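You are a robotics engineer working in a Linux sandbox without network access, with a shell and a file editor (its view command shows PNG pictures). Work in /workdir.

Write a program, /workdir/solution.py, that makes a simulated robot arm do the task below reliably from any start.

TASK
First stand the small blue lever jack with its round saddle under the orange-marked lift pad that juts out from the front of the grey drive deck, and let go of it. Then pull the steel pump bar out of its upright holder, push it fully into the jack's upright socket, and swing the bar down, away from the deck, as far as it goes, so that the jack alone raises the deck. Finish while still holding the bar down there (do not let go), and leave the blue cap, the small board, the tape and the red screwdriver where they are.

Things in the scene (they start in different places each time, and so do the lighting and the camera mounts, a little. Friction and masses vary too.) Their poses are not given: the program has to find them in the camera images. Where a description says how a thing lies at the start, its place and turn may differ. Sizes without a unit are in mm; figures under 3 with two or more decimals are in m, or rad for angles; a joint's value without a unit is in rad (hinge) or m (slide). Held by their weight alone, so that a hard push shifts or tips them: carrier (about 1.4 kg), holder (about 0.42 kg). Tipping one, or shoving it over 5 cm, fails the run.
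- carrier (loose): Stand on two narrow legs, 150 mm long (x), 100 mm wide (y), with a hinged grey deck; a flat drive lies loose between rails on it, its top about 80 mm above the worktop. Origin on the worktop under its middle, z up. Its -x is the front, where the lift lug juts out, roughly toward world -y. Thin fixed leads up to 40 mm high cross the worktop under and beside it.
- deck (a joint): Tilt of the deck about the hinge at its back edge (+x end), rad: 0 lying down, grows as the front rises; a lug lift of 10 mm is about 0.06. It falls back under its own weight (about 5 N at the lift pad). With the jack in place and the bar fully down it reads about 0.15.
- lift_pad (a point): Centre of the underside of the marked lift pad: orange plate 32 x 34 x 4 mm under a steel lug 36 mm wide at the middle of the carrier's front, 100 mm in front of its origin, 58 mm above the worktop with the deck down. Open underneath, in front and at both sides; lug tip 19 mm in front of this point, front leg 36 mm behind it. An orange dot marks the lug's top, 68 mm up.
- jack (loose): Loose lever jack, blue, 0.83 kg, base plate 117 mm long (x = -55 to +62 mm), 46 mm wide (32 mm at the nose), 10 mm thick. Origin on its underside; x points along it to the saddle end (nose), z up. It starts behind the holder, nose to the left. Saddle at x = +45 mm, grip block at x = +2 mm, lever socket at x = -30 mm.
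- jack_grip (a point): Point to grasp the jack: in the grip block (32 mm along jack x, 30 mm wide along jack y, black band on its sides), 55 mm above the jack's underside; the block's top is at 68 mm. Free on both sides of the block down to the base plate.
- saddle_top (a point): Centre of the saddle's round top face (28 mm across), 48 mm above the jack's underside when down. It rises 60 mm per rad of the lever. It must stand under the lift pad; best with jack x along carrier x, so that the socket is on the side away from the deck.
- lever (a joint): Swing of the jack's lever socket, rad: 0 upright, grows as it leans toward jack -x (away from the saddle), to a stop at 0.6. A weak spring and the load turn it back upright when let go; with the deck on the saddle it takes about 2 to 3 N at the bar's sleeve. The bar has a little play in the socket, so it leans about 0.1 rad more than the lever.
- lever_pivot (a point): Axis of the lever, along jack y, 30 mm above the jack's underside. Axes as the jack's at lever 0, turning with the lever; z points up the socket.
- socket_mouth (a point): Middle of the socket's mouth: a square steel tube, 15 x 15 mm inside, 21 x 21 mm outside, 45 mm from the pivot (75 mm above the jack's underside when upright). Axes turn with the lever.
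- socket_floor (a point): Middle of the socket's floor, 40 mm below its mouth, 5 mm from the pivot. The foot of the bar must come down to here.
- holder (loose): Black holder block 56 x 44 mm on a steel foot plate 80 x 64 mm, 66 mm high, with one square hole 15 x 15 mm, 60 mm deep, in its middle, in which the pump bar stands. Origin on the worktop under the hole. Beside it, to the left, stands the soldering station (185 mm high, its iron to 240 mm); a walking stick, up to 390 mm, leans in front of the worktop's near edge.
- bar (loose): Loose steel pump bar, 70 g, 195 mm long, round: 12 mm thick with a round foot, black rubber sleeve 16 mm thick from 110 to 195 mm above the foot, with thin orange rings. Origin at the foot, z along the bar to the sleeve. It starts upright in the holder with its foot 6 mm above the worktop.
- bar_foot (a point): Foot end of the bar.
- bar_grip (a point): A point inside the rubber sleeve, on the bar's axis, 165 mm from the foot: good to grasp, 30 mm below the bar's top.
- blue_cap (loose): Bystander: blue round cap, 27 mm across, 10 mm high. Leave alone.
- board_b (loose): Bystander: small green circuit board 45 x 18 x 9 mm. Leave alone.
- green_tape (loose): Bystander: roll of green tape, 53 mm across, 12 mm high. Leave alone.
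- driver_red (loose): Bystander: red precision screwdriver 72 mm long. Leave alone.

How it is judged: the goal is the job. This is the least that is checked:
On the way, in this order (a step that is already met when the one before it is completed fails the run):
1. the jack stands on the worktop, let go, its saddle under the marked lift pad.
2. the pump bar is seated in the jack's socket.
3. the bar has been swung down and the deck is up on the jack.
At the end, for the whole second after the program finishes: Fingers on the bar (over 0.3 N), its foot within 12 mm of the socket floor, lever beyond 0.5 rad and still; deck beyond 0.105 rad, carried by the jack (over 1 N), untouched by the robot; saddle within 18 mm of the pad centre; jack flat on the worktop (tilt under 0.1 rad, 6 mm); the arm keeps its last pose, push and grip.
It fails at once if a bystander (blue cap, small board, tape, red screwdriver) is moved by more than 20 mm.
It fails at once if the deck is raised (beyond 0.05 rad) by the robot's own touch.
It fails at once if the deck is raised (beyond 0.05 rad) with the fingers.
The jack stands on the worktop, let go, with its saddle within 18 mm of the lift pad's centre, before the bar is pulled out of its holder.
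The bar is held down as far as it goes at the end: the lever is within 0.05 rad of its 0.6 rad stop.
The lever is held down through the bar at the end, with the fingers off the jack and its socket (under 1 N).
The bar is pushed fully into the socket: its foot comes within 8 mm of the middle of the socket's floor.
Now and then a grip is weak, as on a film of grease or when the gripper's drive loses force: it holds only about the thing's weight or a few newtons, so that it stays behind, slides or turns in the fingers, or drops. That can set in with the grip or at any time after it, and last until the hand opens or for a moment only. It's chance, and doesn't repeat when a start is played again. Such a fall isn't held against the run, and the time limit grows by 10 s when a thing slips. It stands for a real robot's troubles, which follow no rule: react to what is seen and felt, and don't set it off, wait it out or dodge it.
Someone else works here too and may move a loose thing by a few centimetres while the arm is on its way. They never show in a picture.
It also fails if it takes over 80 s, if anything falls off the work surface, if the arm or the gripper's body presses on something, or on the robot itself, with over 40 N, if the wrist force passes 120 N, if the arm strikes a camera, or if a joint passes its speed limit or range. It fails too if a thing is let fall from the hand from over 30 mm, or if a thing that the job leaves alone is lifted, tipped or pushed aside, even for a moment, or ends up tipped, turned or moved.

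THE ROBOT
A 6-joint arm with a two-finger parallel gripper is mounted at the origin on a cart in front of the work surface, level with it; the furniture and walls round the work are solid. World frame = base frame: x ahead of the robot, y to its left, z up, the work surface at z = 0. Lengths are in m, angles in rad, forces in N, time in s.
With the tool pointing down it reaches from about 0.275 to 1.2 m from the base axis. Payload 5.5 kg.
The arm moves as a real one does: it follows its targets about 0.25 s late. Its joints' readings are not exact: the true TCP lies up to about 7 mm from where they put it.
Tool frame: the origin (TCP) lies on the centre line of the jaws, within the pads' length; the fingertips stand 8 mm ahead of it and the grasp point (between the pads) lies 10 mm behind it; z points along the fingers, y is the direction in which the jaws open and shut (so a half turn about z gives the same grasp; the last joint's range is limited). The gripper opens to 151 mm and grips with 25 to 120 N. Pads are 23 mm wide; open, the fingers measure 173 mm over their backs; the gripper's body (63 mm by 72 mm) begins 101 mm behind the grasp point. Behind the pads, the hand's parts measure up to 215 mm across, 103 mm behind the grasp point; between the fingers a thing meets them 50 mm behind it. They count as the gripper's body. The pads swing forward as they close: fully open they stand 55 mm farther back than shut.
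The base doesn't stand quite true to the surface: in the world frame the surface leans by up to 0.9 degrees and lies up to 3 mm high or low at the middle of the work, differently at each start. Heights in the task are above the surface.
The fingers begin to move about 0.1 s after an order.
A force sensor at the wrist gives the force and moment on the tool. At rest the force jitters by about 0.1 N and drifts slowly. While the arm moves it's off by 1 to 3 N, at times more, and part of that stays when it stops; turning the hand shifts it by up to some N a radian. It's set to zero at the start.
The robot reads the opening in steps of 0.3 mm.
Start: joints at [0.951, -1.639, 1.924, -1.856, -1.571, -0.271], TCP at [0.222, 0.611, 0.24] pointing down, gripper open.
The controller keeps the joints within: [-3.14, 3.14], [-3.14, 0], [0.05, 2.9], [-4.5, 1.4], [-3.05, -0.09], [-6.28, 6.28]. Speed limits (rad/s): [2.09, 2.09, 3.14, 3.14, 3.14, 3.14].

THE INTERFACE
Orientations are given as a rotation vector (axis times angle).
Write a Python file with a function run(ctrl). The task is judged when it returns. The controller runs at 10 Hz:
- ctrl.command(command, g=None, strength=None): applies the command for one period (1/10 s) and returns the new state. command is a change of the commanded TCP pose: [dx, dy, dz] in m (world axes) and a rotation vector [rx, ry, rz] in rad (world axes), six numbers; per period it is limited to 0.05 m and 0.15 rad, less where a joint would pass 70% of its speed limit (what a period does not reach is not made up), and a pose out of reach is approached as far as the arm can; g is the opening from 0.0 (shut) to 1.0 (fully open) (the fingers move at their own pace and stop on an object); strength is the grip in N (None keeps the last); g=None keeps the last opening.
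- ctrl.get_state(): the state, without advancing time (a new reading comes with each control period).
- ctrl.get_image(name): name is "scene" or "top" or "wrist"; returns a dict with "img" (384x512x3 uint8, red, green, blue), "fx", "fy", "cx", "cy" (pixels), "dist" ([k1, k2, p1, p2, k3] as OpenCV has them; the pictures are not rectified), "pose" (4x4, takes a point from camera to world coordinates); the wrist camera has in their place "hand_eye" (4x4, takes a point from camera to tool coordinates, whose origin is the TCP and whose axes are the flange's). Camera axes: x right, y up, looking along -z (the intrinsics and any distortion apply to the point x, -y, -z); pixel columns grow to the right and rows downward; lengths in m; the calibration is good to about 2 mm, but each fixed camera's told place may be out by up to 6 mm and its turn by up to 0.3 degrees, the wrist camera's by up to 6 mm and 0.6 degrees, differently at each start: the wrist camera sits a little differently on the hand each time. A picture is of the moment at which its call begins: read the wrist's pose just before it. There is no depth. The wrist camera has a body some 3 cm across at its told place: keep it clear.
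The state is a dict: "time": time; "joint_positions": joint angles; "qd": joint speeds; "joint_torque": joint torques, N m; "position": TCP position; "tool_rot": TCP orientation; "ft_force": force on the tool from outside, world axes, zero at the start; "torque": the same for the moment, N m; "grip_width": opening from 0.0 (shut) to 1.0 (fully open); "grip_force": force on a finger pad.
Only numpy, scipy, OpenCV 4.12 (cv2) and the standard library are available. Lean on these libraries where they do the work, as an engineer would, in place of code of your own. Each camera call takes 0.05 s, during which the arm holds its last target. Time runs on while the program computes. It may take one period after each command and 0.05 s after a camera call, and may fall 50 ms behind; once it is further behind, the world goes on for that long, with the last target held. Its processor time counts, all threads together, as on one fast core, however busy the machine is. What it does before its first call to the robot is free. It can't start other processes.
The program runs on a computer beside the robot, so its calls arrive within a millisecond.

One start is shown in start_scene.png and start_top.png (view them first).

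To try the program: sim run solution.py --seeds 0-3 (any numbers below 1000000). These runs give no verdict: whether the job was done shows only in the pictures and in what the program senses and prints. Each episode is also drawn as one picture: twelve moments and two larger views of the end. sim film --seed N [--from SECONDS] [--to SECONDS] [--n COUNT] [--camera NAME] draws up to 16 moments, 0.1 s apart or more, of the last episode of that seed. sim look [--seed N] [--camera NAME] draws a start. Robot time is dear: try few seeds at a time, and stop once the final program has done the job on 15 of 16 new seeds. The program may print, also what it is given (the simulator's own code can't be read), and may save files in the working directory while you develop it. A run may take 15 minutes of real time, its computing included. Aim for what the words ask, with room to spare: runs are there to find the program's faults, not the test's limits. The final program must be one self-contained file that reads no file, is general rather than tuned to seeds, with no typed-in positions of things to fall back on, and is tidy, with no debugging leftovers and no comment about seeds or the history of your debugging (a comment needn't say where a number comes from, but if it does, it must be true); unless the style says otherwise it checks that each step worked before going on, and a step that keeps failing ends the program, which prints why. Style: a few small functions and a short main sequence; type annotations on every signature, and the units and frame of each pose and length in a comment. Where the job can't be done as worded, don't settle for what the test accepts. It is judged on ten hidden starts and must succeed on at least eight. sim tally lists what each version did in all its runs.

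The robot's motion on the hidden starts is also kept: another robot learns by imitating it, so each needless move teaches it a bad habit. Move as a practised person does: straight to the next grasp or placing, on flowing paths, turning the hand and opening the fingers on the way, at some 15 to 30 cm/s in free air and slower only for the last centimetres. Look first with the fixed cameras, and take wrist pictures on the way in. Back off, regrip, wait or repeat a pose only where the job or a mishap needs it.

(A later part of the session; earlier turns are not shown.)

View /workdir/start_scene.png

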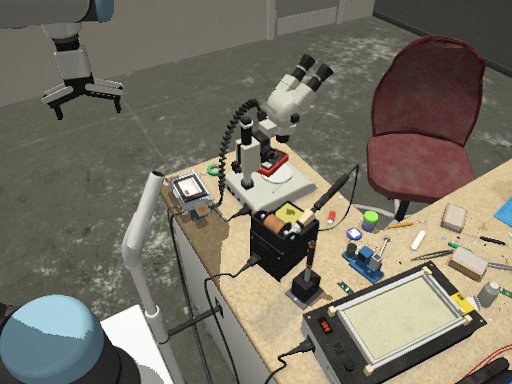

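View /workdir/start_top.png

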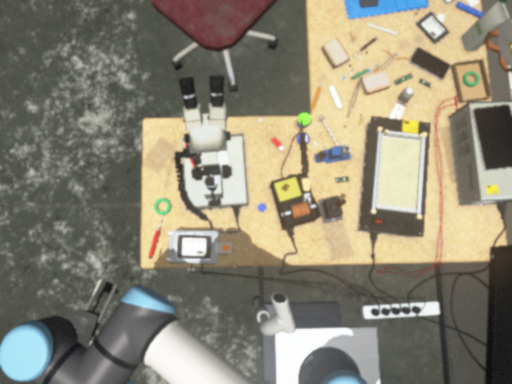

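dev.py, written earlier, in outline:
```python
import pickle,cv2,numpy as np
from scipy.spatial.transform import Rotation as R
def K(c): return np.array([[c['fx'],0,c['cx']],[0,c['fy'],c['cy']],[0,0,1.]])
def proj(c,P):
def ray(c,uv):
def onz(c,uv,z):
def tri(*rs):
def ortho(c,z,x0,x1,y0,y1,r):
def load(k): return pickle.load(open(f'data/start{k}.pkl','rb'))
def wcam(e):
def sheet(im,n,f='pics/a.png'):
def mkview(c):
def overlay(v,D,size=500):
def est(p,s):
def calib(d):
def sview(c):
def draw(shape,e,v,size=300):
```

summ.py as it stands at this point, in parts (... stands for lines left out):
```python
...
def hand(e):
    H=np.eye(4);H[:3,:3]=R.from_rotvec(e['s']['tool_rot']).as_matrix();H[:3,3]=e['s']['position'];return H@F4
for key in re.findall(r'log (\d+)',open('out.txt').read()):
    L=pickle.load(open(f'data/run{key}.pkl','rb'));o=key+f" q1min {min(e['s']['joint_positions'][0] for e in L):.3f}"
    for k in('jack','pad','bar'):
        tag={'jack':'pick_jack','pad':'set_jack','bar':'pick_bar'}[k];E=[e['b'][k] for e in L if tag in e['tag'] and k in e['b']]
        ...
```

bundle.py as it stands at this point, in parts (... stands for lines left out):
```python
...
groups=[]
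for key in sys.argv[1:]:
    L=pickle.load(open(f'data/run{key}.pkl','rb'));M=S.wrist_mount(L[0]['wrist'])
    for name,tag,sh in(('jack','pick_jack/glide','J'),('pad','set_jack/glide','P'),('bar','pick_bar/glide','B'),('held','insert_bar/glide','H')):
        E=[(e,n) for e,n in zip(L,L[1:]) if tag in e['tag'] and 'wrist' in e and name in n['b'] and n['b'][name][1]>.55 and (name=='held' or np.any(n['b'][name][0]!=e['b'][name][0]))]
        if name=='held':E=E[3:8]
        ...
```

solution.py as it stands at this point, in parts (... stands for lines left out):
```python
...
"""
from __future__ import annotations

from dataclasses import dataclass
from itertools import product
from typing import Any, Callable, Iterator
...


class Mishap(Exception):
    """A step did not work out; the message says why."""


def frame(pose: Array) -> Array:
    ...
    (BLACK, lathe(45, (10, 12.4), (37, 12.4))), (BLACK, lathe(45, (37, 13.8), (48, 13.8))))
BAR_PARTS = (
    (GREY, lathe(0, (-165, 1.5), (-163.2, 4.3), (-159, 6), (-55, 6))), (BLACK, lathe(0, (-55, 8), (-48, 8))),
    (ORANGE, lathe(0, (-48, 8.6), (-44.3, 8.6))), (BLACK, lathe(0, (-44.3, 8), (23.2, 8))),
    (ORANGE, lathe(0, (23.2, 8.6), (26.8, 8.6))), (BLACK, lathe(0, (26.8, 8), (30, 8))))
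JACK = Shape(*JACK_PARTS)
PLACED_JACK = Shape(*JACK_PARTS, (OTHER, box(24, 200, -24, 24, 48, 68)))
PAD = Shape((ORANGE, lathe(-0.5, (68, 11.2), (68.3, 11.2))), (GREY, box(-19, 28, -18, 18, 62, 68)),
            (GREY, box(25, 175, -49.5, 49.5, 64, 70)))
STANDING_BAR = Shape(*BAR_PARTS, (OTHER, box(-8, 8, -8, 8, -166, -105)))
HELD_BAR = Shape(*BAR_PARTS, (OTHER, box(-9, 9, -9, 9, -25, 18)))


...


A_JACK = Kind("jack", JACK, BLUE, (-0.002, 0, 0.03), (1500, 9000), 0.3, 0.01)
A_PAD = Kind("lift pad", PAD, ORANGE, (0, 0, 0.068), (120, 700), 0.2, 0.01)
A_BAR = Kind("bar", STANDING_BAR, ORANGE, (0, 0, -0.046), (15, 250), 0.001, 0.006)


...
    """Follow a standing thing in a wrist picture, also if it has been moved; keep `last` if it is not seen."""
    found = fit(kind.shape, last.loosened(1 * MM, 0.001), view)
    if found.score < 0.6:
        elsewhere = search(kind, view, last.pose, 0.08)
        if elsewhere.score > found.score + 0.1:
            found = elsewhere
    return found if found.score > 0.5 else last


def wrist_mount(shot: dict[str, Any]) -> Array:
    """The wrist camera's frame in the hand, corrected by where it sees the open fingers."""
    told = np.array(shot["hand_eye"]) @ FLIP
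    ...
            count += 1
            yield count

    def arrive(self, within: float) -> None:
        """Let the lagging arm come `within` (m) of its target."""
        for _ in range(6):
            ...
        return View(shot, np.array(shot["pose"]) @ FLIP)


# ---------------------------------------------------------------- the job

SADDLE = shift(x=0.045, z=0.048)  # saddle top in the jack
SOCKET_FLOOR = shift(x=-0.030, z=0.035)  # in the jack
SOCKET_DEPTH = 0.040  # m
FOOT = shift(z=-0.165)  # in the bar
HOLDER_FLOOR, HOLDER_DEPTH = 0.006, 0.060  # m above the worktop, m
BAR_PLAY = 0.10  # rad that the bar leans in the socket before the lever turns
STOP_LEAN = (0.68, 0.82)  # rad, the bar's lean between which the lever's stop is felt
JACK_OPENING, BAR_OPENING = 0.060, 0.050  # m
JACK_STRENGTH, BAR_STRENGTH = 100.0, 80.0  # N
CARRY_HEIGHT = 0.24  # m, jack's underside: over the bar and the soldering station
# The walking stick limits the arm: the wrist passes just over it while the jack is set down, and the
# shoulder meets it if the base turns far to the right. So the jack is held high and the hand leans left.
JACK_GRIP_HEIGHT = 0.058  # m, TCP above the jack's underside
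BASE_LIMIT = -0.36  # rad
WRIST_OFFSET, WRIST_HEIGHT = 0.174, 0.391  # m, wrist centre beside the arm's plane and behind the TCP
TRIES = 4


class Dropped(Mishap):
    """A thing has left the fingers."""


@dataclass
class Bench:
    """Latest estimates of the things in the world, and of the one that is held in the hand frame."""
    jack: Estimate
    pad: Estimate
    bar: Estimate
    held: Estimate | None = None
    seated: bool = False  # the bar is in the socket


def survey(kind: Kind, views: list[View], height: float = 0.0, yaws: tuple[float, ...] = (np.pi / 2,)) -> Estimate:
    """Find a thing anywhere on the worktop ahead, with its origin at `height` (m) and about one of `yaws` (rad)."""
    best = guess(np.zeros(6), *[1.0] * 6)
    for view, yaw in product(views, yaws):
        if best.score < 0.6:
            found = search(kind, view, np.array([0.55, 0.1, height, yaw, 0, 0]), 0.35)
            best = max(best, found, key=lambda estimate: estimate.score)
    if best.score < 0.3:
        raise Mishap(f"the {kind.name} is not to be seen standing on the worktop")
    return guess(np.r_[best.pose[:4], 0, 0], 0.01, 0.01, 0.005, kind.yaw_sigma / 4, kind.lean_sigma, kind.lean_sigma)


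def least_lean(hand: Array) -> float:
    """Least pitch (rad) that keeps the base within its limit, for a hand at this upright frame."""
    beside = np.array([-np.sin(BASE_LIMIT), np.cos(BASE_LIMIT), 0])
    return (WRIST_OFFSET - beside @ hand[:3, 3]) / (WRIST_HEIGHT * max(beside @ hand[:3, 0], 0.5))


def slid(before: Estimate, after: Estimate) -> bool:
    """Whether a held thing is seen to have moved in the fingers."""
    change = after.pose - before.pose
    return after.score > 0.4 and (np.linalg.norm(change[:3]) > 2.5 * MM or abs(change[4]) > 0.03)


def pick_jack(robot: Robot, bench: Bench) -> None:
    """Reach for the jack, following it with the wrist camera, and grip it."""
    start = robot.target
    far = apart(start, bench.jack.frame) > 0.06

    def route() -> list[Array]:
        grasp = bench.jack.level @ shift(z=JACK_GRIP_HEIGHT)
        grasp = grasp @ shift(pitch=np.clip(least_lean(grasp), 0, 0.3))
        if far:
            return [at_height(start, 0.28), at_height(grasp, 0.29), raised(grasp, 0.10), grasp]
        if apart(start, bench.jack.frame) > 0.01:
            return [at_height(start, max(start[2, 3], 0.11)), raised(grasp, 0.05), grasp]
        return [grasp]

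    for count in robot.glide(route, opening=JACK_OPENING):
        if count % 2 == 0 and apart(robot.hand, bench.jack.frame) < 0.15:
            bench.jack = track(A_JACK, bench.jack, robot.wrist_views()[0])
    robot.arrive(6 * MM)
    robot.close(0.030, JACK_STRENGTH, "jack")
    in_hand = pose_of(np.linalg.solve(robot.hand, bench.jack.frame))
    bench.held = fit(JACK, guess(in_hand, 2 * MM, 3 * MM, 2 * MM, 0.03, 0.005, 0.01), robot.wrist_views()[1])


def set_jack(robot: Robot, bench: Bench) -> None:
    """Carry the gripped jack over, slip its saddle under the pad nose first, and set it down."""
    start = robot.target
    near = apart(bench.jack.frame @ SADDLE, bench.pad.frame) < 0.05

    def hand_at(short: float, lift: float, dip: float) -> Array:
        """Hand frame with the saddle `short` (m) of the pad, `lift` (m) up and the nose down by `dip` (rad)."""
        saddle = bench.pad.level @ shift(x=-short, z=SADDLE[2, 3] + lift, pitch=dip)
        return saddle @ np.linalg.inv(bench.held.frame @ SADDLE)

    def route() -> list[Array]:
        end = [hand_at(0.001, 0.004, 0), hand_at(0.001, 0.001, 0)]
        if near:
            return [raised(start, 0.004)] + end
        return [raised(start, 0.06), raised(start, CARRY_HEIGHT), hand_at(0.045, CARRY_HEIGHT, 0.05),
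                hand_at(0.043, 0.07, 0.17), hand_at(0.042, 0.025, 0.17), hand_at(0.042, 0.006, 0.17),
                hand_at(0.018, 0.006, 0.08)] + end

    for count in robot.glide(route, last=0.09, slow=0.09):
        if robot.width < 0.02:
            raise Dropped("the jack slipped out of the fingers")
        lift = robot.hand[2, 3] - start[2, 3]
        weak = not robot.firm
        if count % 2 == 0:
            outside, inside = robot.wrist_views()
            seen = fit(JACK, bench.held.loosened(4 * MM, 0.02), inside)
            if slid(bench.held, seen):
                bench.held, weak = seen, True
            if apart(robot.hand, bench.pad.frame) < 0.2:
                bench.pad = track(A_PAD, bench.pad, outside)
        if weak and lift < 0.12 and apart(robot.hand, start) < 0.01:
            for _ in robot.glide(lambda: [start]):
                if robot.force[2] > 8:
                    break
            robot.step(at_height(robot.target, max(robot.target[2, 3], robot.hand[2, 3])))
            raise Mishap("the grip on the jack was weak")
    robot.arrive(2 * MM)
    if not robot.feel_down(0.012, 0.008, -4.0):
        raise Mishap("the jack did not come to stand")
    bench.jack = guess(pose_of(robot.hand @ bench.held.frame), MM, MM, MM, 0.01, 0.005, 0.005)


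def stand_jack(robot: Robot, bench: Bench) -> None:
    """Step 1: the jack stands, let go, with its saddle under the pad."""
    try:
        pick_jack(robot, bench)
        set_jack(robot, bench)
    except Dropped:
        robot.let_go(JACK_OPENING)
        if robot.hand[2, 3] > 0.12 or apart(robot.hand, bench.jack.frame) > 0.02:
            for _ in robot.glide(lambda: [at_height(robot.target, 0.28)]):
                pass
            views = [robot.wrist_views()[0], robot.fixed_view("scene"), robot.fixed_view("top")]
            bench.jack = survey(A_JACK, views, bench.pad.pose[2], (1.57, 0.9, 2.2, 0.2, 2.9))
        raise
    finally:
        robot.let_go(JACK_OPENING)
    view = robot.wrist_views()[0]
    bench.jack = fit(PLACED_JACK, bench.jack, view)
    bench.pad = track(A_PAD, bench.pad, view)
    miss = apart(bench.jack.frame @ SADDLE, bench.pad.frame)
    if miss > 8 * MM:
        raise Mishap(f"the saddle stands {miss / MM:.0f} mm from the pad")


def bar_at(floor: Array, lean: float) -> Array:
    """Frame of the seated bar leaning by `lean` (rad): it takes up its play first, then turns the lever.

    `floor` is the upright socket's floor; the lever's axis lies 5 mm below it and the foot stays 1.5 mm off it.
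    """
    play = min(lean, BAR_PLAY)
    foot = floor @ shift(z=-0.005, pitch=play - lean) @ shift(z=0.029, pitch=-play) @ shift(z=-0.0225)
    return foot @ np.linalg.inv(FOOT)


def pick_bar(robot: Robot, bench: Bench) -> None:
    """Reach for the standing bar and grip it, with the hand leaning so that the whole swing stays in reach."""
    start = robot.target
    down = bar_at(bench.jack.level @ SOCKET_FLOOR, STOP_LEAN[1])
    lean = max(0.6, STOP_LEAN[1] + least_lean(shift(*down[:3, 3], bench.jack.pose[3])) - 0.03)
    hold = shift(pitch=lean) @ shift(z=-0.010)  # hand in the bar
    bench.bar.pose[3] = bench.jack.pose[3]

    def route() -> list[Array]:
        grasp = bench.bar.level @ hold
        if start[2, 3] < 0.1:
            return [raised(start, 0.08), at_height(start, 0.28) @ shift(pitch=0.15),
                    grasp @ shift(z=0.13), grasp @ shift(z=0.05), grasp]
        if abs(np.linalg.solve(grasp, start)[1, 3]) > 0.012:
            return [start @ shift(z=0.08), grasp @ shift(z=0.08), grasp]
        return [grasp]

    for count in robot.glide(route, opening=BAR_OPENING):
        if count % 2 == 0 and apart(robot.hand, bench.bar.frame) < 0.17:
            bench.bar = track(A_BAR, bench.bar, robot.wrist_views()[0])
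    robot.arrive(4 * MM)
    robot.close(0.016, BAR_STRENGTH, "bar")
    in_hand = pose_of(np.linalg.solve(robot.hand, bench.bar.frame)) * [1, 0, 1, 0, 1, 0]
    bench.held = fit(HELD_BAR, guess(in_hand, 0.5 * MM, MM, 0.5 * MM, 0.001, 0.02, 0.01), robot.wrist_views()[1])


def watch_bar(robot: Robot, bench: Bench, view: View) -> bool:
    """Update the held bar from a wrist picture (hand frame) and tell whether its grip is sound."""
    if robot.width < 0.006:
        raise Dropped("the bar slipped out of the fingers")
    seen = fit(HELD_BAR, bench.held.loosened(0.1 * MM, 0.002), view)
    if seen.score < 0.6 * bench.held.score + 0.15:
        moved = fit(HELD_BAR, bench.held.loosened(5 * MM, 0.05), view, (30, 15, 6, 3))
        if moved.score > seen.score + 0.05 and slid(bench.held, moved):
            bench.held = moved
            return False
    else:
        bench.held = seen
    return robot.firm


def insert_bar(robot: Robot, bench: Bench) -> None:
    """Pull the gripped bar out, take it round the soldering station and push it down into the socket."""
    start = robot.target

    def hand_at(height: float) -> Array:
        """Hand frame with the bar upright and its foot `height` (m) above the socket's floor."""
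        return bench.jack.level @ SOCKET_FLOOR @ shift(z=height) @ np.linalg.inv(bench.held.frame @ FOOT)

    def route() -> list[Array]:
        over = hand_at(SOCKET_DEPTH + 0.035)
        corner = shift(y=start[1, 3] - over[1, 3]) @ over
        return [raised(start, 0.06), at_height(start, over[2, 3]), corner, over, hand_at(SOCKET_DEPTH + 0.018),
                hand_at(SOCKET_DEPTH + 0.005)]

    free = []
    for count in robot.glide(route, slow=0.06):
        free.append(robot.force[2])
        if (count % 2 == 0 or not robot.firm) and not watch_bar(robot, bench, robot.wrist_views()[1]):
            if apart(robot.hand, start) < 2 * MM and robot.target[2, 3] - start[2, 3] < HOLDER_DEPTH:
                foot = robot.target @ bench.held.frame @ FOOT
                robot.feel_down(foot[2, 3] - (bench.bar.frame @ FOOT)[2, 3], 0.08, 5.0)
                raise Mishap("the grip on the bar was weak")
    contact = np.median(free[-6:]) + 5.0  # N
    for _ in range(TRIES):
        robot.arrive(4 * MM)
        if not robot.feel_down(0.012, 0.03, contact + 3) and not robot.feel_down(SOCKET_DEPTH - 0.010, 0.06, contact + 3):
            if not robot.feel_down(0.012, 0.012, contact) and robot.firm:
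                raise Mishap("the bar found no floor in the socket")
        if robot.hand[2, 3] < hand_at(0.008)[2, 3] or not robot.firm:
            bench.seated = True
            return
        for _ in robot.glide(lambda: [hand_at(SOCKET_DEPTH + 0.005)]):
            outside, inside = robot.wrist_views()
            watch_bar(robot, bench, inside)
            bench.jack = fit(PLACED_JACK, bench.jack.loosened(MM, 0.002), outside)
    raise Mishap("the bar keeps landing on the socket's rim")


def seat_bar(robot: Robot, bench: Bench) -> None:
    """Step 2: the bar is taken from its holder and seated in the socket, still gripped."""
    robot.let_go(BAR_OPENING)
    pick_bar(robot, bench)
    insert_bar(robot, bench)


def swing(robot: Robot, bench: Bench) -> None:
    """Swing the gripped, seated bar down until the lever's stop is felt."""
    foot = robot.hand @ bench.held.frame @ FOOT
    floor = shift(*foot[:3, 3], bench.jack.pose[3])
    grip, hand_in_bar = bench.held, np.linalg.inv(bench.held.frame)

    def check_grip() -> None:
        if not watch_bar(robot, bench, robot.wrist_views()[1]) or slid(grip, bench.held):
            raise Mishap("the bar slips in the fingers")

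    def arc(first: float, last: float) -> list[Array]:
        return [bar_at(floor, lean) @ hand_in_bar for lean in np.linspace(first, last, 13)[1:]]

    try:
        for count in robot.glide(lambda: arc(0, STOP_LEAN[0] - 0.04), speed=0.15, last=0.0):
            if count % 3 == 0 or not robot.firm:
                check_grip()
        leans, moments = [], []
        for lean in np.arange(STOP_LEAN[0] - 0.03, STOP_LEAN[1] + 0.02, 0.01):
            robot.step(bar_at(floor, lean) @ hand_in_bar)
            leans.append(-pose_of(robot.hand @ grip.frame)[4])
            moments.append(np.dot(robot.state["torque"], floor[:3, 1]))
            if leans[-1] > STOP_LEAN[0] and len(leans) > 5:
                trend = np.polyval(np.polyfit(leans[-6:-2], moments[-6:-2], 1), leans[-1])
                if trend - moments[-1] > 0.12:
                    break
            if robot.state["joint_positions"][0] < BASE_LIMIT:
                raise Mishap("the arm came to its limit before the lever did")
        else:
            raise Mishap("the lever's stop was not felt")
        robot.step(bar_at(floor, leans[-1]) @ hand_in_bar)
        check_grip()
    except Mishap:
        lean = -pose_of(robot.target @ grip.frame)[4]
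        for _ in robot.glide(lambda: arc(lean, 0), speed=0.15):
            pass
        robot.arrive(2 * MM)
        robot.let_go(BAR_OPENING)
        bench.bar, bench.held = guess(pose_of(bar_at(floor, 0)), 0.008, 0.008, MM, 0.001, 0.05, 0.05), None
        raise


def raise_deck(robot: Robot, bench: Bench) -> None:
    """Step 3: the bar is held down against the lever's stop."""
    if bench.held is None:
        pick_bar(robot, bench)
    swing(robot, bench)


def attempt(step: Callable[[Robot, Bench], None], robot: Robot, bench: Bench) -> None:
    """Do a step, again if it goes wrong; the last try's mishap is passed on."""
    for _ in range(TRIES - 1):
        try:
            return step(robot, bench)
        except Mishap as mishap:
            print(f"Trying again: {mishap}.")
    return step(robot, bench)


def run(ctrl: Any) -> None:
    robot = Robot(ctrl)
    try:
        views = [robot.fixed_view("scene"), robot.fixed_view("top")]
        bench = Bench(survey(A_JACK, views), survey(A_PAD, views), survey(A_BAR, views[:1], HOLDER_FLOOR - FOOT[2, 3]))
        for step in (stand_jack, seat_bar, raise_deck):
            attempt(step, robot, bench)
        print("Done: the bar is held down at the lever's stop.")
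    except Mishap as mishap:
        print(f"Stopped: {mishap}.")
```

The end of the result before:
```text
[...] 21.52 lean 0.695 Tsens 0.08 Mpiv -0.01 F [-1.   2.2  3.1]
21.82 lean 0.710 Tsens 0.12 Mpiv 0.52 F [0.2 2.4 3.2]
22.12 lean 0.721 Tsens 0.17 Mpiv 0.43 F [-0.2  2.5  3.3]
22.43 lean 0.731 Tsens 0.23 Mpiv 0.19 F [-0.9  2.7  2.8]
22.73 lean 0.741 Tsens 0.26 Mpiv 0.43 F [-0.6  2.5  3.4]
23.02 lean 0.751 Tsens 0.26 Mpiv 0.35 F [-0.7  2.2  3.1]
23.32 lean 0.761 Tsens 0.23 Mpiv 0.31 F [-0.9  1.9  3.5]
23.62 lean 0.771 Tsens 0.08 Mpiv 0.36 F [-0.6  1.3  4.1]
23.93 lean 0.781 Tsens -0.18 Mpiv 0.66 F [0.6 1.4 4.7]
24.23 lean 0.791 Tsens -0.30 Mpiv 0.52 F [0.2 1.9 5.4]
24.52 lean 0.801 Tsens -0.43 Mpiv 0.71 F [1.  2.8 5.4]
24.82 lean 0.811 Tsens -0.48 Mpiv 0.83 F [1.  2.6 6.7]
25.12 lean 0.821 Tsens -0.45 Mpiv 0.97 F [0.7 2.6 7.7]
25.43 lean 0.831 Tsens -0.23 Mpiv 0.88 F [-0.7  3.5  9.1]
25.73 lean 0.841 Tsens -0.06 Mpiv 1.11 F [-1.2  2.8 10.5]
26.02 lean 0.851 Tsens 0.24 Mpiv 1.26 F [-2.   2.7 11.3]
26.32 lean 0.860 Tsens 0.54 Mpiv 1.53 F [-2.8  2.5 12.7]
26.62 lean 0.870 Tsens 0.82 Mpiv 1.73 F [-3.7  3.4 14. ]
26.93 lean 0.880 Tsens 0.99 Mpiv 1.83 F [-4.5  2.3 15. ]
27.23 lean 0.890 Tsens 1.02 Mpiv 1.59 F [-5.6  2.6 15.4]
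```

View /workdir/pics/a.png

View /workdir/pics/b.png

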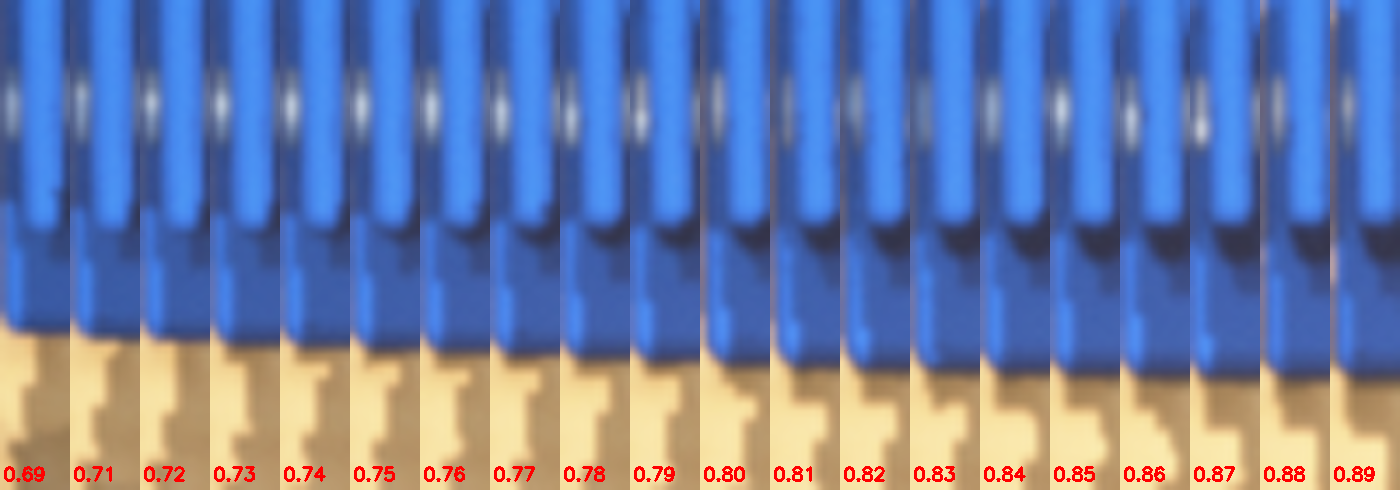

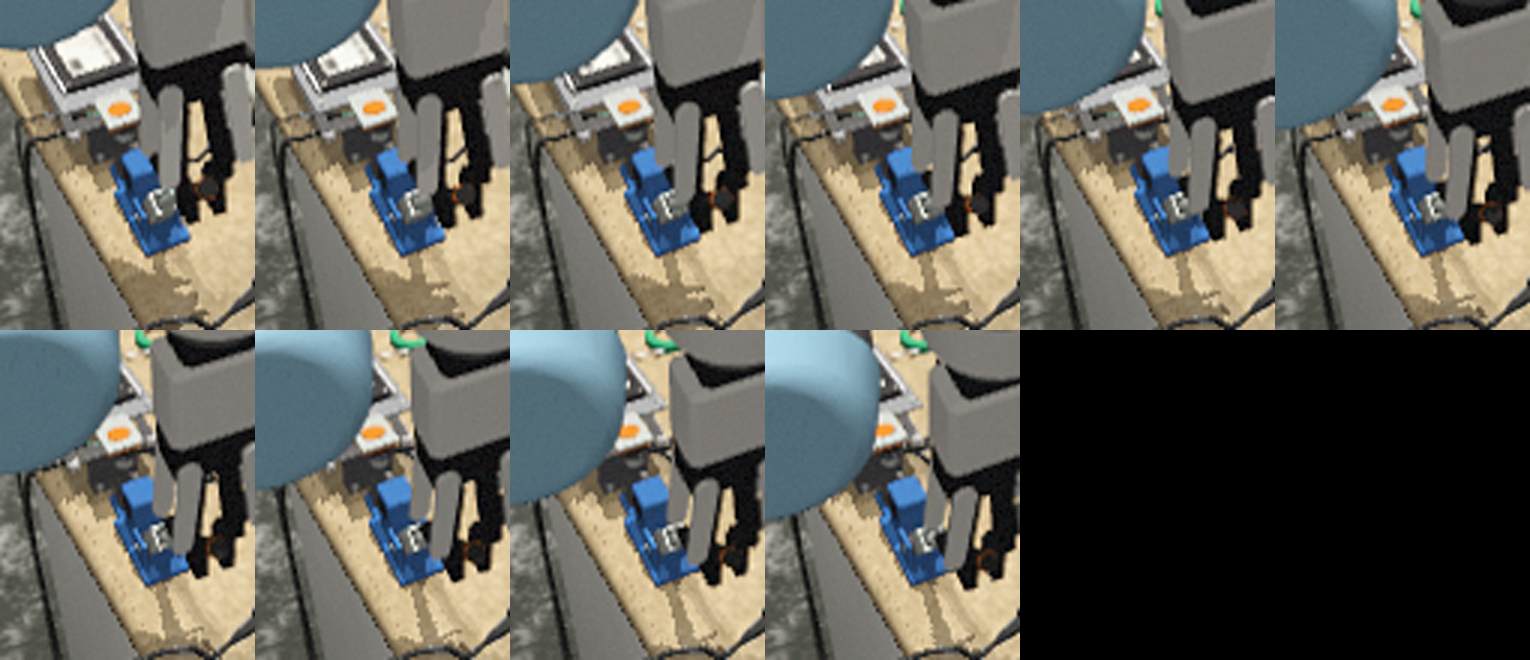

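```bash
cd /workdir; python3 - <<'E'
s=open('solution.py').read()
s=s.replace('''    """A step did not work out; the message says why."""
''','''    """A step did not work out and may be tried again; the message says why."""


class Stuck(Exception):
    """The job cannot go on; the message says why."""
''')
s=s.replace("HELD_BAR = Shape","BAR_TOP = Shape((BLACK, lathe(0, (15, 8), (23.2, 8))), (OTHER, lathe(0, (-55, 8), (15, 8))), *BAR_PARTS[4:])\nHELD_BAR = Shape")
s=s.replace("lathe(0, (-48, 8.6), (-44.3, 8.6))","lathe(0, (-48, 8.7), (-44.4, 8.7))").replace("(-44.3, 8)","(-44.4, 8)").replace("(23.2, 8.6), (26.8, 8.6)","(23.2, 8.7), (26.6, 8.7)").replace("(26.8, 8)","(26.6, 8)")
s=s.replace('''A_BAR = Kind("bar", STANDING_BAR, ORANGE, (0, 0, -0.046), (15, 250), 0.001, 0.006)''','''A_BAR = Kind("bar", STANDING_BAR, ORANGE, (0, 0, -0.046), (15, 250), 0.001, 0.03)
A_BAR_TOP = Kind("bar", BAR_TOP, ORANGE, (0.004, 0, 0.025), (15, 250), 0.001, 0.006)  # when the rest may be hidden''')
s=s.replace("return found if found.score > 0.5 else last","return found if found.score > 0.4 else last").replace("search(kind, view, last.pose, 0.08)","search(kind, view, last.pose, 0.06)")
s=s.replace('''def wrist_mount(''','''def slid(shape: Shape, before: Estimate, after: Estimate, view: View) -> bool:
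    """Whether a held thing is seen to have moved in the fingers."""
    points = shape.edges[::10, :3]
    moved = np.linalg.norm(view.project(points, after.frame) - view.project(points, before.frame), axis=1)
    return after.score > 0.4 and np.median(moved) > 2.5


def wrist_mount(''')
s=s.replace('''    def arrive(self''','''    def move(self, *guides: Array, speed: float = 0.3, slow: float = 0.08) -> None:
        """Glide along a fixed route of hand frames at `speed`, ending at `slow` (m/s)."""
        for _ in self.glide(lambda: list(guides), speed, slow=slow):
            pass

    def arrive(self''')
s=s[:s.index("# ---------------------------------------------------------------- the job")]
s+='''# ---------------------------------------------------------------- the job

SADDLE = shift(x=0.045, z=0.048)  # saddle top in the jack
SOCKET_FLOOR = shift(x=-0.030, z=0.035)  # in the jack
SOCKET_DEPTH = 0.040  # m
FOOT = shift(z=-0.165)  # in the bar
BAR_IN_HOLDER, HOLDER_DEPTH = 0.171, 0.060  # m: the bar's grip point above the worktop; the hole
BAR_PLAY = 0.12  # rad that the bar leans in the socket before the lever turns
FEEL_FROM, STOP_FROM, STOP_BY = 0.70, 0.76, 0.85  # rad of bar lean: start to feel; where the stop may be felt
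JACK_OPENING, BAR_OPENING = 0.060, 0.050  # m
JACK_STRENGTH, BAR_STRENGTH = 100.0, 80.0  # N
CARRY_HEIGHT = 0.24  # m, jack's underside: over the bar and the soldering station
CLEAR_HEIGHT = 0.28  # m, empty hand's TCP: over the soldering iron
# The walking stick limits the arm: the wrist passes just over it while the jack is set down, and the
# shoulder meets it if the base turns far to the right. So the jack is held high and the hand leans left.
JACK_GRIP_HEIGHT = 0.058  # m, TCP above the jack's underside
BASE_LIMIT = -0.36  # rad
WRIST_OFFSET, WRIST_HEIGHT = 0.174, 0.391  # m, wrist centre beside the arm's plane and behind the TCP
TRIES = 4


@dataclass
class Bench:
    """Latest estimates of the things in the world, and how far the job has come."""
    jack: Estimate
    pad: Estimate
    bar: Estimate
    held: Estimate | None = None  # the gripped thing, in the hand frame
    placed: bool = False  # the jack stands under the pad
    seated: bool = False  # the bar is in the socket
    raised: bool = False  # the bar is held down


def survey(kind: Kind, views: list[View], height: float = 0.0, yaws: tuple[float, ...] = (np.pi / 2,)) -> Estimate:
    """Find a thing anywhere on the worktop ahead, with its origin at `height` (m) and about one of `yaws` (rad)."""
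    best = guess(np.zeros(6), *[1.0] * 6)
    for view, yaw in product(views, yaws):
        if best.score < 0.6:
            found = search(kind, view, np.array([0.55, 0.1, height, yaw, 0, 0]), 0.35)
            best = max(best, found, key=lambda estimate: estimate.score)
    if best.score < 0.3:
        raise Stuck(f"the {kind.name} is not to be seen standing on the worktop")
    return guess(np.r_[best.pose[:4], 0, 0], 0.01, 0.01, 0.005, kind.yaw_sigma / 4, 0.01, 0.01)


def least_lean(hand: Array) -> float:
    """Least pitch (rad) that keeps the base within its limit, for a hand at this upright frame."""
    beside = np.array([-np.sin(BASE_LIMIT), np.cos(BASE_LIMIT), 0])
    return (WRIST_OFFSET - beside @ hand[:3, 3]) / (WRIST_HEIGHT * max(beside @ hand[:3, 0], 0.5))


def put_back(robot: Robot, bench: Bench, point: Array, height: float, unloaded: float) -> None:
    """Lower a slipping thing until its `point` (own frame) is at `height` (m) or the force is `unloaded` (N)."""
    drop = (robot.target @ bench.held.frame @ point)[2, 3] - height
    for _ in robot.glide(lambda bottom=raised(robot.target, 3 * MM - drop): [bottom], 0.2, slow=0.03):
        if robot.force[2] > unloaded + 8:
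            break
    robot.arrive(3 * MM)
    robot.feel_down(0.006, 0.02, unloaded)


def pick_jack(robot: Robot, bench: Bench) -> None:
    """Reach for the jack, following it with the wrist camera, and grip it."""
    start = robot.target
    distance = apart(start, bench.jack.frame)

    def route() -> list[Array]:
        grasp = bench.jack.level @ shift(z=JACK_GRIP_HEIGHT)
        grasp = grasp @ shift(pitch=np.clip(least_lean(grasp), 0, 0.3))
        if distance > 0.06:
            return [at_height(start, CLEAR_HEIGHT), at_height(grasp, CLEAR_HEIGHT + 0.01), raised(grasp, 0.10), grasp]
        if distance > 0.008:
            return [at_height(start, max(start[2, 3], 0.11)), raised(grasp, 0.05), grasp]
        return [grasp]

    for count in robot.glide(route, opening=JACK_OPENING):
        if count % 2 and apart(robot.hand, bench.jack.frame) < 0.15:
            bench.jack = track(A_JACK, bench.jack, robot.wrist_views()[0])
    robot.arrive(6 * MM)
    robot.close(0.030, JACK_STRENGTH, "jack")
    in_hand = pose_of(np.linalg.solve(robot.hand, bench.jack.frame))
    bench.held = fit(JACK, guess(in_hand, 2 * MM, 3 * MM, MM, 0.03, 0.005, 0.01), robot.wrist_views()[1])


def watch_jack(robot: Robot, bench: Bench, view: View) -> bool:
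    """Update the held jack from a wrist picture (hand frame) and tell whether its grip is sound."""
    seen = fit(JACK, bench.held.loosened(4 * MM, 0.02), view, (14, 7, 3))
    if slid(JACK, bench.held, seen, view):
        bench.held = seen
        return False
    return robot.firm


def set_jack(robot: Robot, bench: Bench) -> None:
    """Carry the gripped jack over, slip its saddle under the pad nose first, and set it down."""
    start = robot.target
    near = apart(bench.jack.frame @ SADDLE, bench.pad.frame) < 0.05

    def hand_at(short: float, lift: float, dip: float) -> Array:
        """Hand frame with the saddle `short` (m) of the pad, `lift` (m) up and the nose down by `dip` (rad)."""
        saddle = bench.pad.level @ shift(x=-short, z=SADDLE[2, 3] + lift, pitch=dip)
        return saddle @ np.linalg.inv(bench.held.frame @ SADDLE)

    def route() -> list[Array]:
        end = [hand_at(0.001, 0.006, 0), hand_at(0.001, 0.003, 0)]
        if near:
            return [raised(start, 0.004)] + end
        return [raised(start, 0.06), raised(start, CARRY_HEIGHT), hand_at(0.045, CARRY_HEIGHT, 0.05),
                hand_at(0.043, 0.07, 0.17), hand_at(0.042, 0.025, 0.17), hand_at(0.042, 0.007, 0.17),
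                hand_at(0.018, 0.007, 0.08)] + end

    for count in robot.glide(route, last=0.09, slow=0.09):
        if robot.width < 0.02:
            find_jack(robot, bench)
            raise Mishap("the jack slipped out of the fingers")
        if count % 2 and robot.firm:
            continue
        outside, inside = robot.wrist_views()
        if not watch_jack(robot, bench, inside) and apart(robot.hand, start) < 0.005:
            robot.step(shift(z=robot.hand[2, 3] - start[2, 3]) @ start)
            robot.arrive(3 * MM)
            watch_jack(robot, bench, robot.wrist_views()[1])
            put_back(robot, bench, np.eye(4), bench.jack.pose[2], -4.0)
            raise Mishap("the grip on the jack was weak")
        if apart(robot.hand, bench.pad.frame) < 0.2:
            bench.pad = track(A_PAD, bench.pad, outside)
    robot.arrive(2 * MM)
    stands = robot.feel_down(0.012, 0.008, -4.0)
    bench.jack = guess(pose_of(robot.hand @ bench.held.frame), MM, MM, MM, 0.01, 0.005, 0.005)
    if not stands:
        raise Stuck("the jack does not come to stand on the worktop")


def find_jack(robot: Robot, bench: Bench) -> None:
    """Open the hand and find the jack where it has stayed behind or fallen."""
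    robot.let_go(JACK_OPENING)
    if robot.hand[2, 3] > 0.14 or apart(robot.hand, bench.jack.frame) > 0.02:
        robot.move(at_height(robot.target, CLEAR_HEIGHT))
        views = [robot.wrist_views()[0], robot.fixed_view("scene"), robot.fixed_view("top")]
        bench.jack = survey(A_JACK, views, bench.jack.pose[2], (1.57, 0.9, 2.2, 0.2, 2.9))


def stand_jack(robot: Robot, bench: Bench) -> None:
    """Step 1: the jack stands, let go, with its saddle under the pad."""
    robot.let_go(JACK_OPENING)
    pick_jack(robot, bench)
    set_jack(robot, bench)
    robot.let_go(JACK_OPENING)
    view = robot.wrist_views()[0]
    bench.jack, bench.pad = track(A_PLACED_JACK, bench.jack, view), track(A_PAD, bench.pad, view)
    miss = apart(bench.jack.frame @ SADDLE, bench.pad.frame)
    if miss > 8 * MM:
        raise Mishap(f"the saddle stands {miss / MM:.0f} mm from the pad")
    bench.placed = True
    upright = np.r_[bench.bar.pose[:2], bench.jack.pose[2] + BAR_IN_HOLDER, bench.jack.pose[3], 0, 0]
    bench.bar = guess(upright, 0.01, 0.01, 2 * MM, 0.001, 0.006, 0.006)


def check_jack(robot: Robot, bench: Bench) -> None:
    """See in the scene picture that nobody has moved the placed jack or the carrier."""
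    view = robot.fixed_view("scene")
    jack, pad = search(A_PLACED_JACK, view, bench.jack.pose, 0.06), search(A_PAD, view, bench.pad.pose, 0.06)
    if min(jack.score, pad.score) > 0.5 and apart(jack.frame @ SADDLE, pad.frame) > 0.013:
        bench.jack, bench.pad, bench.placed = jack.loosened(0.01, 0.01), pad.loosened(0.01, 0.01), False
        raise Mishap("the saddle is no longer under the pad")


def bar_at(floor: Array, lean: float) -> Array:
    """Frame of the seated bar leaning by `lean` (rad): it takes up its play first, then turns the lever.

    `floor` is the upright socket's floor; the lever's axis lies 5 mm below it and the foot stays 2 mm off it.
    """
    play = min(lean, BAR_PLAY)
    foot = floor @ shift(z=-0.005, pitch=play - lean) @ shift(z=0.029, pitch=-play) @ shift(z=-0.022)
    return foot @ np.linalg.inv(FOOT)


def reach_bar(robot: Robot, bench: Bench) -> None:
    """Put the open fingers round the standing bar, with the hand leaning so that the whole swing is in reach."""
    start, floor = robot.target, bench.jack.level @ SOCKET_FLOOR
    lean = max(0.6, STOP_BY + least_lean(shift(*bar_at(floor, STOP_BY)[:3, 3], bench.jack.pose[3])) - 0.04)

    def route() -> list[Array]:
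        bar = bench.bar.level
        if bench.seated:  # it leans as its play allows, and the jaws will centre it sideways
            bar = floor @ shift(pitch=np.linalg.solve(floor, bar)[0, 3] / -FOOT[2, 3]) @ np.linalg.inv(FOOT)
        grasp = bar @ shift(pitch=lean) @ shift(z=-0.010)
        if start[2, 3] < 0.1:
            return [raised(start, 0.08), at_height(start, CLEAR_HEIGHT) @ shift(pitch=0.15),
                    grasp @ shift(z=0.13), grasp @ shift(z=0.05), grasp]
        if abs(np.linalg.solve(grasp, start)[1, 3]) > 0.012:
            return [start @ shift(z=0.08), grasp @ shift(z=0.08), grasp]
        return [grasp]

    for count in robot.glide(route, opening=BAR_OPENING):
        if count % 2 and apart(robot.hand, bench.bar.frame) < 0.15:
            bench.bar = track(A_BAR if bench.seated else A_BAR_TOP, bench.bar, robot.wrist_views()[0])


def grip_bar(robot: Robot, bench: Bench) -> None:
    """Close on the bar and see how it lies in the hand."""
    robot.arrive(4 * MM)
    robot.close(0.016, BAR_STRENGTH, "bar")
    in_hand = pose_of(np.linalg.solve(robot.hand, bench.bar.frame)) * [1, 0, 1, 0, 1, 0]
    bench.held = fit(HELD_BAR, guess(in_hand, MM, 0.5 * MM, MM, 0.001, 0.01, 0.01), robot.wrist_views()[1])


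def watch_bar(robot: Robot, bench: Bench) -> bool:
    """Update the held bar from a wrist picture and tell whether its grip is sound."""
    view = robot.wrist_views()[1]
    steady = fit(HELD_BAR, bench.held.loosened(0.1 * MM, 0.001), view, (5, 3))
    loose = fit(HELD_BAR, guess(bench.held.pose, 5 * MM, 0.5 * MM, 5 * MM, 0.001, 0.05, 0.005), view, (30, 15, 6, 3))
    if loose.score > steady.score - 0.02 and slid(HELD_BAR, bench.held, loose, view):
        bench.held = loose
        return False
    bench.held = steady
    return robot.firm


def find_bar(robot: Robot, bench: Bench) -> None:
    """Open the hand and find the bar that has left it, standing in the socket or the holder."""
    robot.let_go(BAR_OPENING)
    bench.held = None
    in_socket = pose_of(bar_at(bench.jack.level @ SOCKET_FLOOR, 0))
    for view in (robot.wrist_views()[0], robot.fixed_view("scene")):
        for kind, pose, seated in ((A_BAR, in_socket, True), (A_BAR_TOP, bench.bar.pose, False)):
            seen = search(kind, view, pose, 0.04)
            if seen.score > 0.4 and seated >= bench.seated:
                bench.bar, bench.seated = seen.loosened(3 * MM, 0), seated
                return
    raise Stuck("the bar has fallen and stands neither in the holder nor in the socket")


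def over_socket(bench: Bench, height: float) -> Array:
    """Hand frame with the held bar upright and its foot `height` (m) above the socket's floor."""
    return bench.jack.level @ SOCKET_FLOOR @ shift(z=height) @ np.linalg.inv(bench.held.frame @ FOOT)


def carry_bar(robot: Robot, bench: Bench) -> None:
    """Pull the gripped bar out of its holder and take it round the soldering station to the socket's mouth."""
    start = robot.target

    def route() -> list[Array]:
        over = over_socket(bench, SOCKET_DEPTH + 0.038)
        corner = shift(y=start[1, 3] - over[1, 3]) @ over
        return [raised(start, 0.06), at_height(start, over[2, 3]), corner, over,
                over_socket(bench, SOCKET_DEPTH + 0.02), over_socket(bench, SOCKET_DEPTH + 0.008)]

    for count in robot.glide(route, slow=0.06):
        if robot.width < 0.006:
            find_bar(robot, bench)
            raise Mishap("the bar slipped out of the fingers")
        if (count % 2 == 0 or not robot.firm) and not watch_bar(robot, bench):
            if apart(robot.target, start) < MM and robot.hand[2, 3] - start[2, 3] < HOLDER_DEPTH / 2:
                put_back(robot, bench, np.eye(4), bench.bar.pose[2], 3.0)
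                raise Mishap("the grip on the bar was weak")


def insert_bar(robot: Robot, bench: Bench) -> None:
    """Push the bar down from the socket's mouth to its floor; aim again if it lands on the rim."""
    for _ in range(TRIES):
        robot.arrive(4 * MM)
        contact = robot.force[2] + 4.0  # N
        if not (robot.feel_down(0.014, 0.03, contact + 4) or robot.feel_down(0.027, 0.07, contact + 4)):
            robot.arrive(5 * MM)
            robot.feel_down(0.012, 0.012, contact)
        if robot.width < 0.006:
            return find_bar(robot, bench)
        sound = watch_bar(robot, bench)
        if abs(robot.hand[2, 3] - over_socket(bench, 0)[2, 3] - 2 * MM) < 6 * MM:
            bench.seated = True
            return None if sound else find_bar(robot, bench)
        for _ in robot.glide(lambda: [over_socket(bench, SOCKET_DEPTH + 0.008)], 0.1):
            bench.jack = fit(PLACED_JACK, bench.jack.loosened(MM, 0.002), robot.wrist_views()[0])
    raise Stuck("the bar does not go into the socket")


def seat_bar(robot: Robot, bench: Bench) -> None:
    """Step 2: the bar is taken from its holder and seated in the socket."""
    robot.let_go(BAR_OPENING)
    reach_bar(robot, bench)
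    check_jack(robot, bench)
    grip_bar(robot, bench)
    carry_bar(robot, bench)
    insert_bar(robot, bench)


def swing(robot: Robot, bench: Bench, hand_at: Callable[[float], Array]) -> None:
    """Swing the seated bar down until the lever's stop pushes back; `hand_at` gives the hand frame for a lean (rad)."""
    grip = bench.held

    def check_grip() -> None:
        if robot.width < 0.006 or not watch_bar(robot, bench) or abs(bench.held.pose[4] - grip.pose[4]) > 0.03:
            raise Mishap("the bar slipped in the fingers")

    for count in robot.glide(lambda: [hand_at(lean) for lean in np.linspace(0.06, FEEL_FROM, 12)], 0.16, last=0.0):
        if count % 3 == 0 or not robot.firm:
            check_grip()
    lifting, forces = [], []  # N, upward on the hand
    for lean in np.arange(FEEL_FROM, STOP_BY + 0.02, 0.012) + 0.012:
        robot.step(hand_at(lean))
        reached = -pose_of(robot.hand @ grip.frame)[4]
        forces.append(robot.force[2])
        if reached < STOP_FROM:
            lifting.append(forces[-1])
        elif np.mean(forces[-2:]) > np.median(lifting[-5:]) + 1.5:
            robot.step(hand_at(reached + 0.01))
            return check_grip()
        if not robot.firm or robot.state["joint_positions"][0] < BASE_LIMIT - 0.005:
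            break
    check_grip()
    raise Mishap("the lever's stop was not felt")


def raise_deck(robot: Robot, bench: Bench) -> None:
    """Step 3: the bar is held down against the lever's stop. After a mishap it is left upright in the socket."""
    if bench.held is None:
        reach_bar(robot, bench)
        grip_bar(robot, bench)
    grip = bench.held
    floor = shift(*(robot.hand @ grip.frame @ FOOT)[:3, 3], bench.jack.pose[3])

    def hand_at(lean: float) -> Array:
        return bar_at(floor, lean) @ np.linalg.inv(grip.frame)

    try:
        swing(robot, bench, hand_at)
        bench.raised = True
    except Mishap:
        lag = max(0.0, bench.held.pose[4] - grip.pose[4])  # rad by which the bar stayed behind the hand
        if robot.width < 0.006:
            robot.let_go(BAR_OPENING)
        leans = np.linspace(-pose_of(robot.target @ grip.frame)[4], lag, 10)[1:]
        robot.move(*[hand_at(lean) for lean in leans], speed=0.16)
        robot.arrive(3 * MM)
        find_bar(robot, bench)
        raise


def run(ctrl: Any) -> None:
    robot = Robot(ctrl)
    mishaps: Counter[str] = Counter()
    try:
        views = [robot.fixed_view("scene"), robot.fixed_view("top")]
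        bench = Bench(survey(A_JACK, views), survey(A_PAD, views), survey(A_BAR, views[:1], BAR_IN_HOLDER))
        while not bench.raised:
            step = raise_deck if bench.seated else seat_bar if bench.placed else stand_jack
            try:
                step(robot, bench)
            except Mishap as mishap:
                mishaps[step.__name__] += 1
                if mishaps[step.__name__] == TRIES:
                    raise Stuck(f"{mishap}, on the last of {TRIES} tries") from mishap
                print(f"Trying again: {mishap}.")
        print("Done: the bar is held down at the lever's stop.")
    except Stuck as reason:
        print(f"Stopped: {reason}.")
'''
s=s.replace("from dataclasses import dataclass","from collections import Counter\nfrom dataclasses import dataclass, replace")
s=s.replace("A_PAD = Kind","A_PLACED_JACK = replace(A_JACK, shape=PLACED_JACK, yaw_sigma=0.1)\nA_PAD = Kind")
open('solution.py','w').write(s)
E
cat > t2.py <<'E'
from dev import *;import solution as S,sys,time
from solution import *
def hand(e):
    H=np.eye(4);H[:3,:3]=R.from_rotvec(e['s']['tool_rot']).as_matrix();H[:3,3]=e['s']['position'];return H@F4
print([round(search(A_BAR,sview(load(k)['scene']),np.array([.55,.1,.171,1.57,0,0]),.35).score,2).item() for k in range(32)])
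for key in sys.argv[1:]:
    L=pickle.load(open(f'data/run{key}.pkl','rb'));M=wrist_mount(L[0]['wrist']);P=[e for e in L if 'pick_bar/glide' in e['tag'] and 'wrist' in e]
    J=P[0]['b']['jack'][0]
    for off in (0,.025):
      b=guess(np.r_[L[1]['b']['bar'][0][:2]+off,J[2]+.171,J[3],0,0],.01,.01,.002,.001,.006,.006);o=[]
      for e in P:
        t=time.process_time();b=track(A_BAR_TOP,b,View(e['wrist'],hand(e)@M));o.append(f'{b.score:.2f}/{time.process_time()-t:.2f}')
      print(key,b.pose[:3],P[-1]['b']['bar'][0][:3],*o)
E
OMP_NUM_THREADS=1 python3 t2.py 90242 07315 72092 69681 67045
```

```text
[0.4, 0.45, 0.45, 0.58, 0.49, 0.52, 0.34, 0.47, 0.49, 0.39, 0.56, 0.5, 0.53, 0.41, 0.6, 0.55, 0.47, 0.51, 0.47, 0.55, 0.6, 0.54, 0.51, 0.37, 0.48, 0.59, 0.51, 0.6, 0.63, 0.4, 0.53, 0.62]
90242 [ 0.4528 -0.0483  0.1745] [ 0.4529 -0.0473  0.1746] 0.65/0.01 0.76/0.01 0.77/0.01 0.76/0.01 0.79/0.01
90242 [ 0.4526 -0.0499  0.1739] [ 0.4529 -0.0473  0.1746] 0.64/0.05 0.76/0.01 0.75/0.01 0.75/0.01 0.79/0.01
07315 [ 0.484  -0.0519  0.1748] [ 0.484  -0.0479  0.1713] 0.41/0.06 0.62/0.01 0.73/0.01 0.74/0.01 0.82/0.01
07315 [ 0.4838 -0.0531  0.1744] [ 0.484  -0.0479  0.1713] 0.00/0.03 0.65/0.06 0.74/0.01 0.72/0.01 0.82/0.01
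72092 [ 0.4401 -0.0405  0.1698] [ 0.4403 -0.039   0.1701] 0.59/0.05 0.69/0.01 0.69/0.01 0.76/0.01 0.79/0.01 0.77/0.01
72092 [ 0.4399 -0.0425  0.1689] [ 0.4403 -0.039   0.1701] 0.66/0.05 0.69/0.01 0.70/0.01 0.74/0.01 0.79/0.01 0.79/0.01
69681 [ 0.4507 -0.0587  0.1687] [ 0.4513 -0.0579  0.169 ] 0.57/0.06 0.59/0.07 0.59/0.06 0.69/0.01 0.76/0.01 0.78/0.01
69681 [ 0.4507 -0.0586  0.1688] [ 0.4513 -0.0579  0.169 ] 0.57/0.05 0.59/0.07 0.60/0.01 0.66/0.01 0.74/0.01 0.78/0.01
67045 [ 0.4649 -0.0535  0.1787] [ 0.465  -0.0539  0.1781] 0.52/0.09 0.43/0.07 0.51/0.06 0.58/0.05 0.59/0.05 0.67/0.01
67045 [ 0.4649 -0.0534  0.1788] [ 0.465  -0.0539  0.1781] 0.51/0.05 0.43/0.07 0.51/0.06 0.58/0.05 0.59/0.05 0.67/0.01
```

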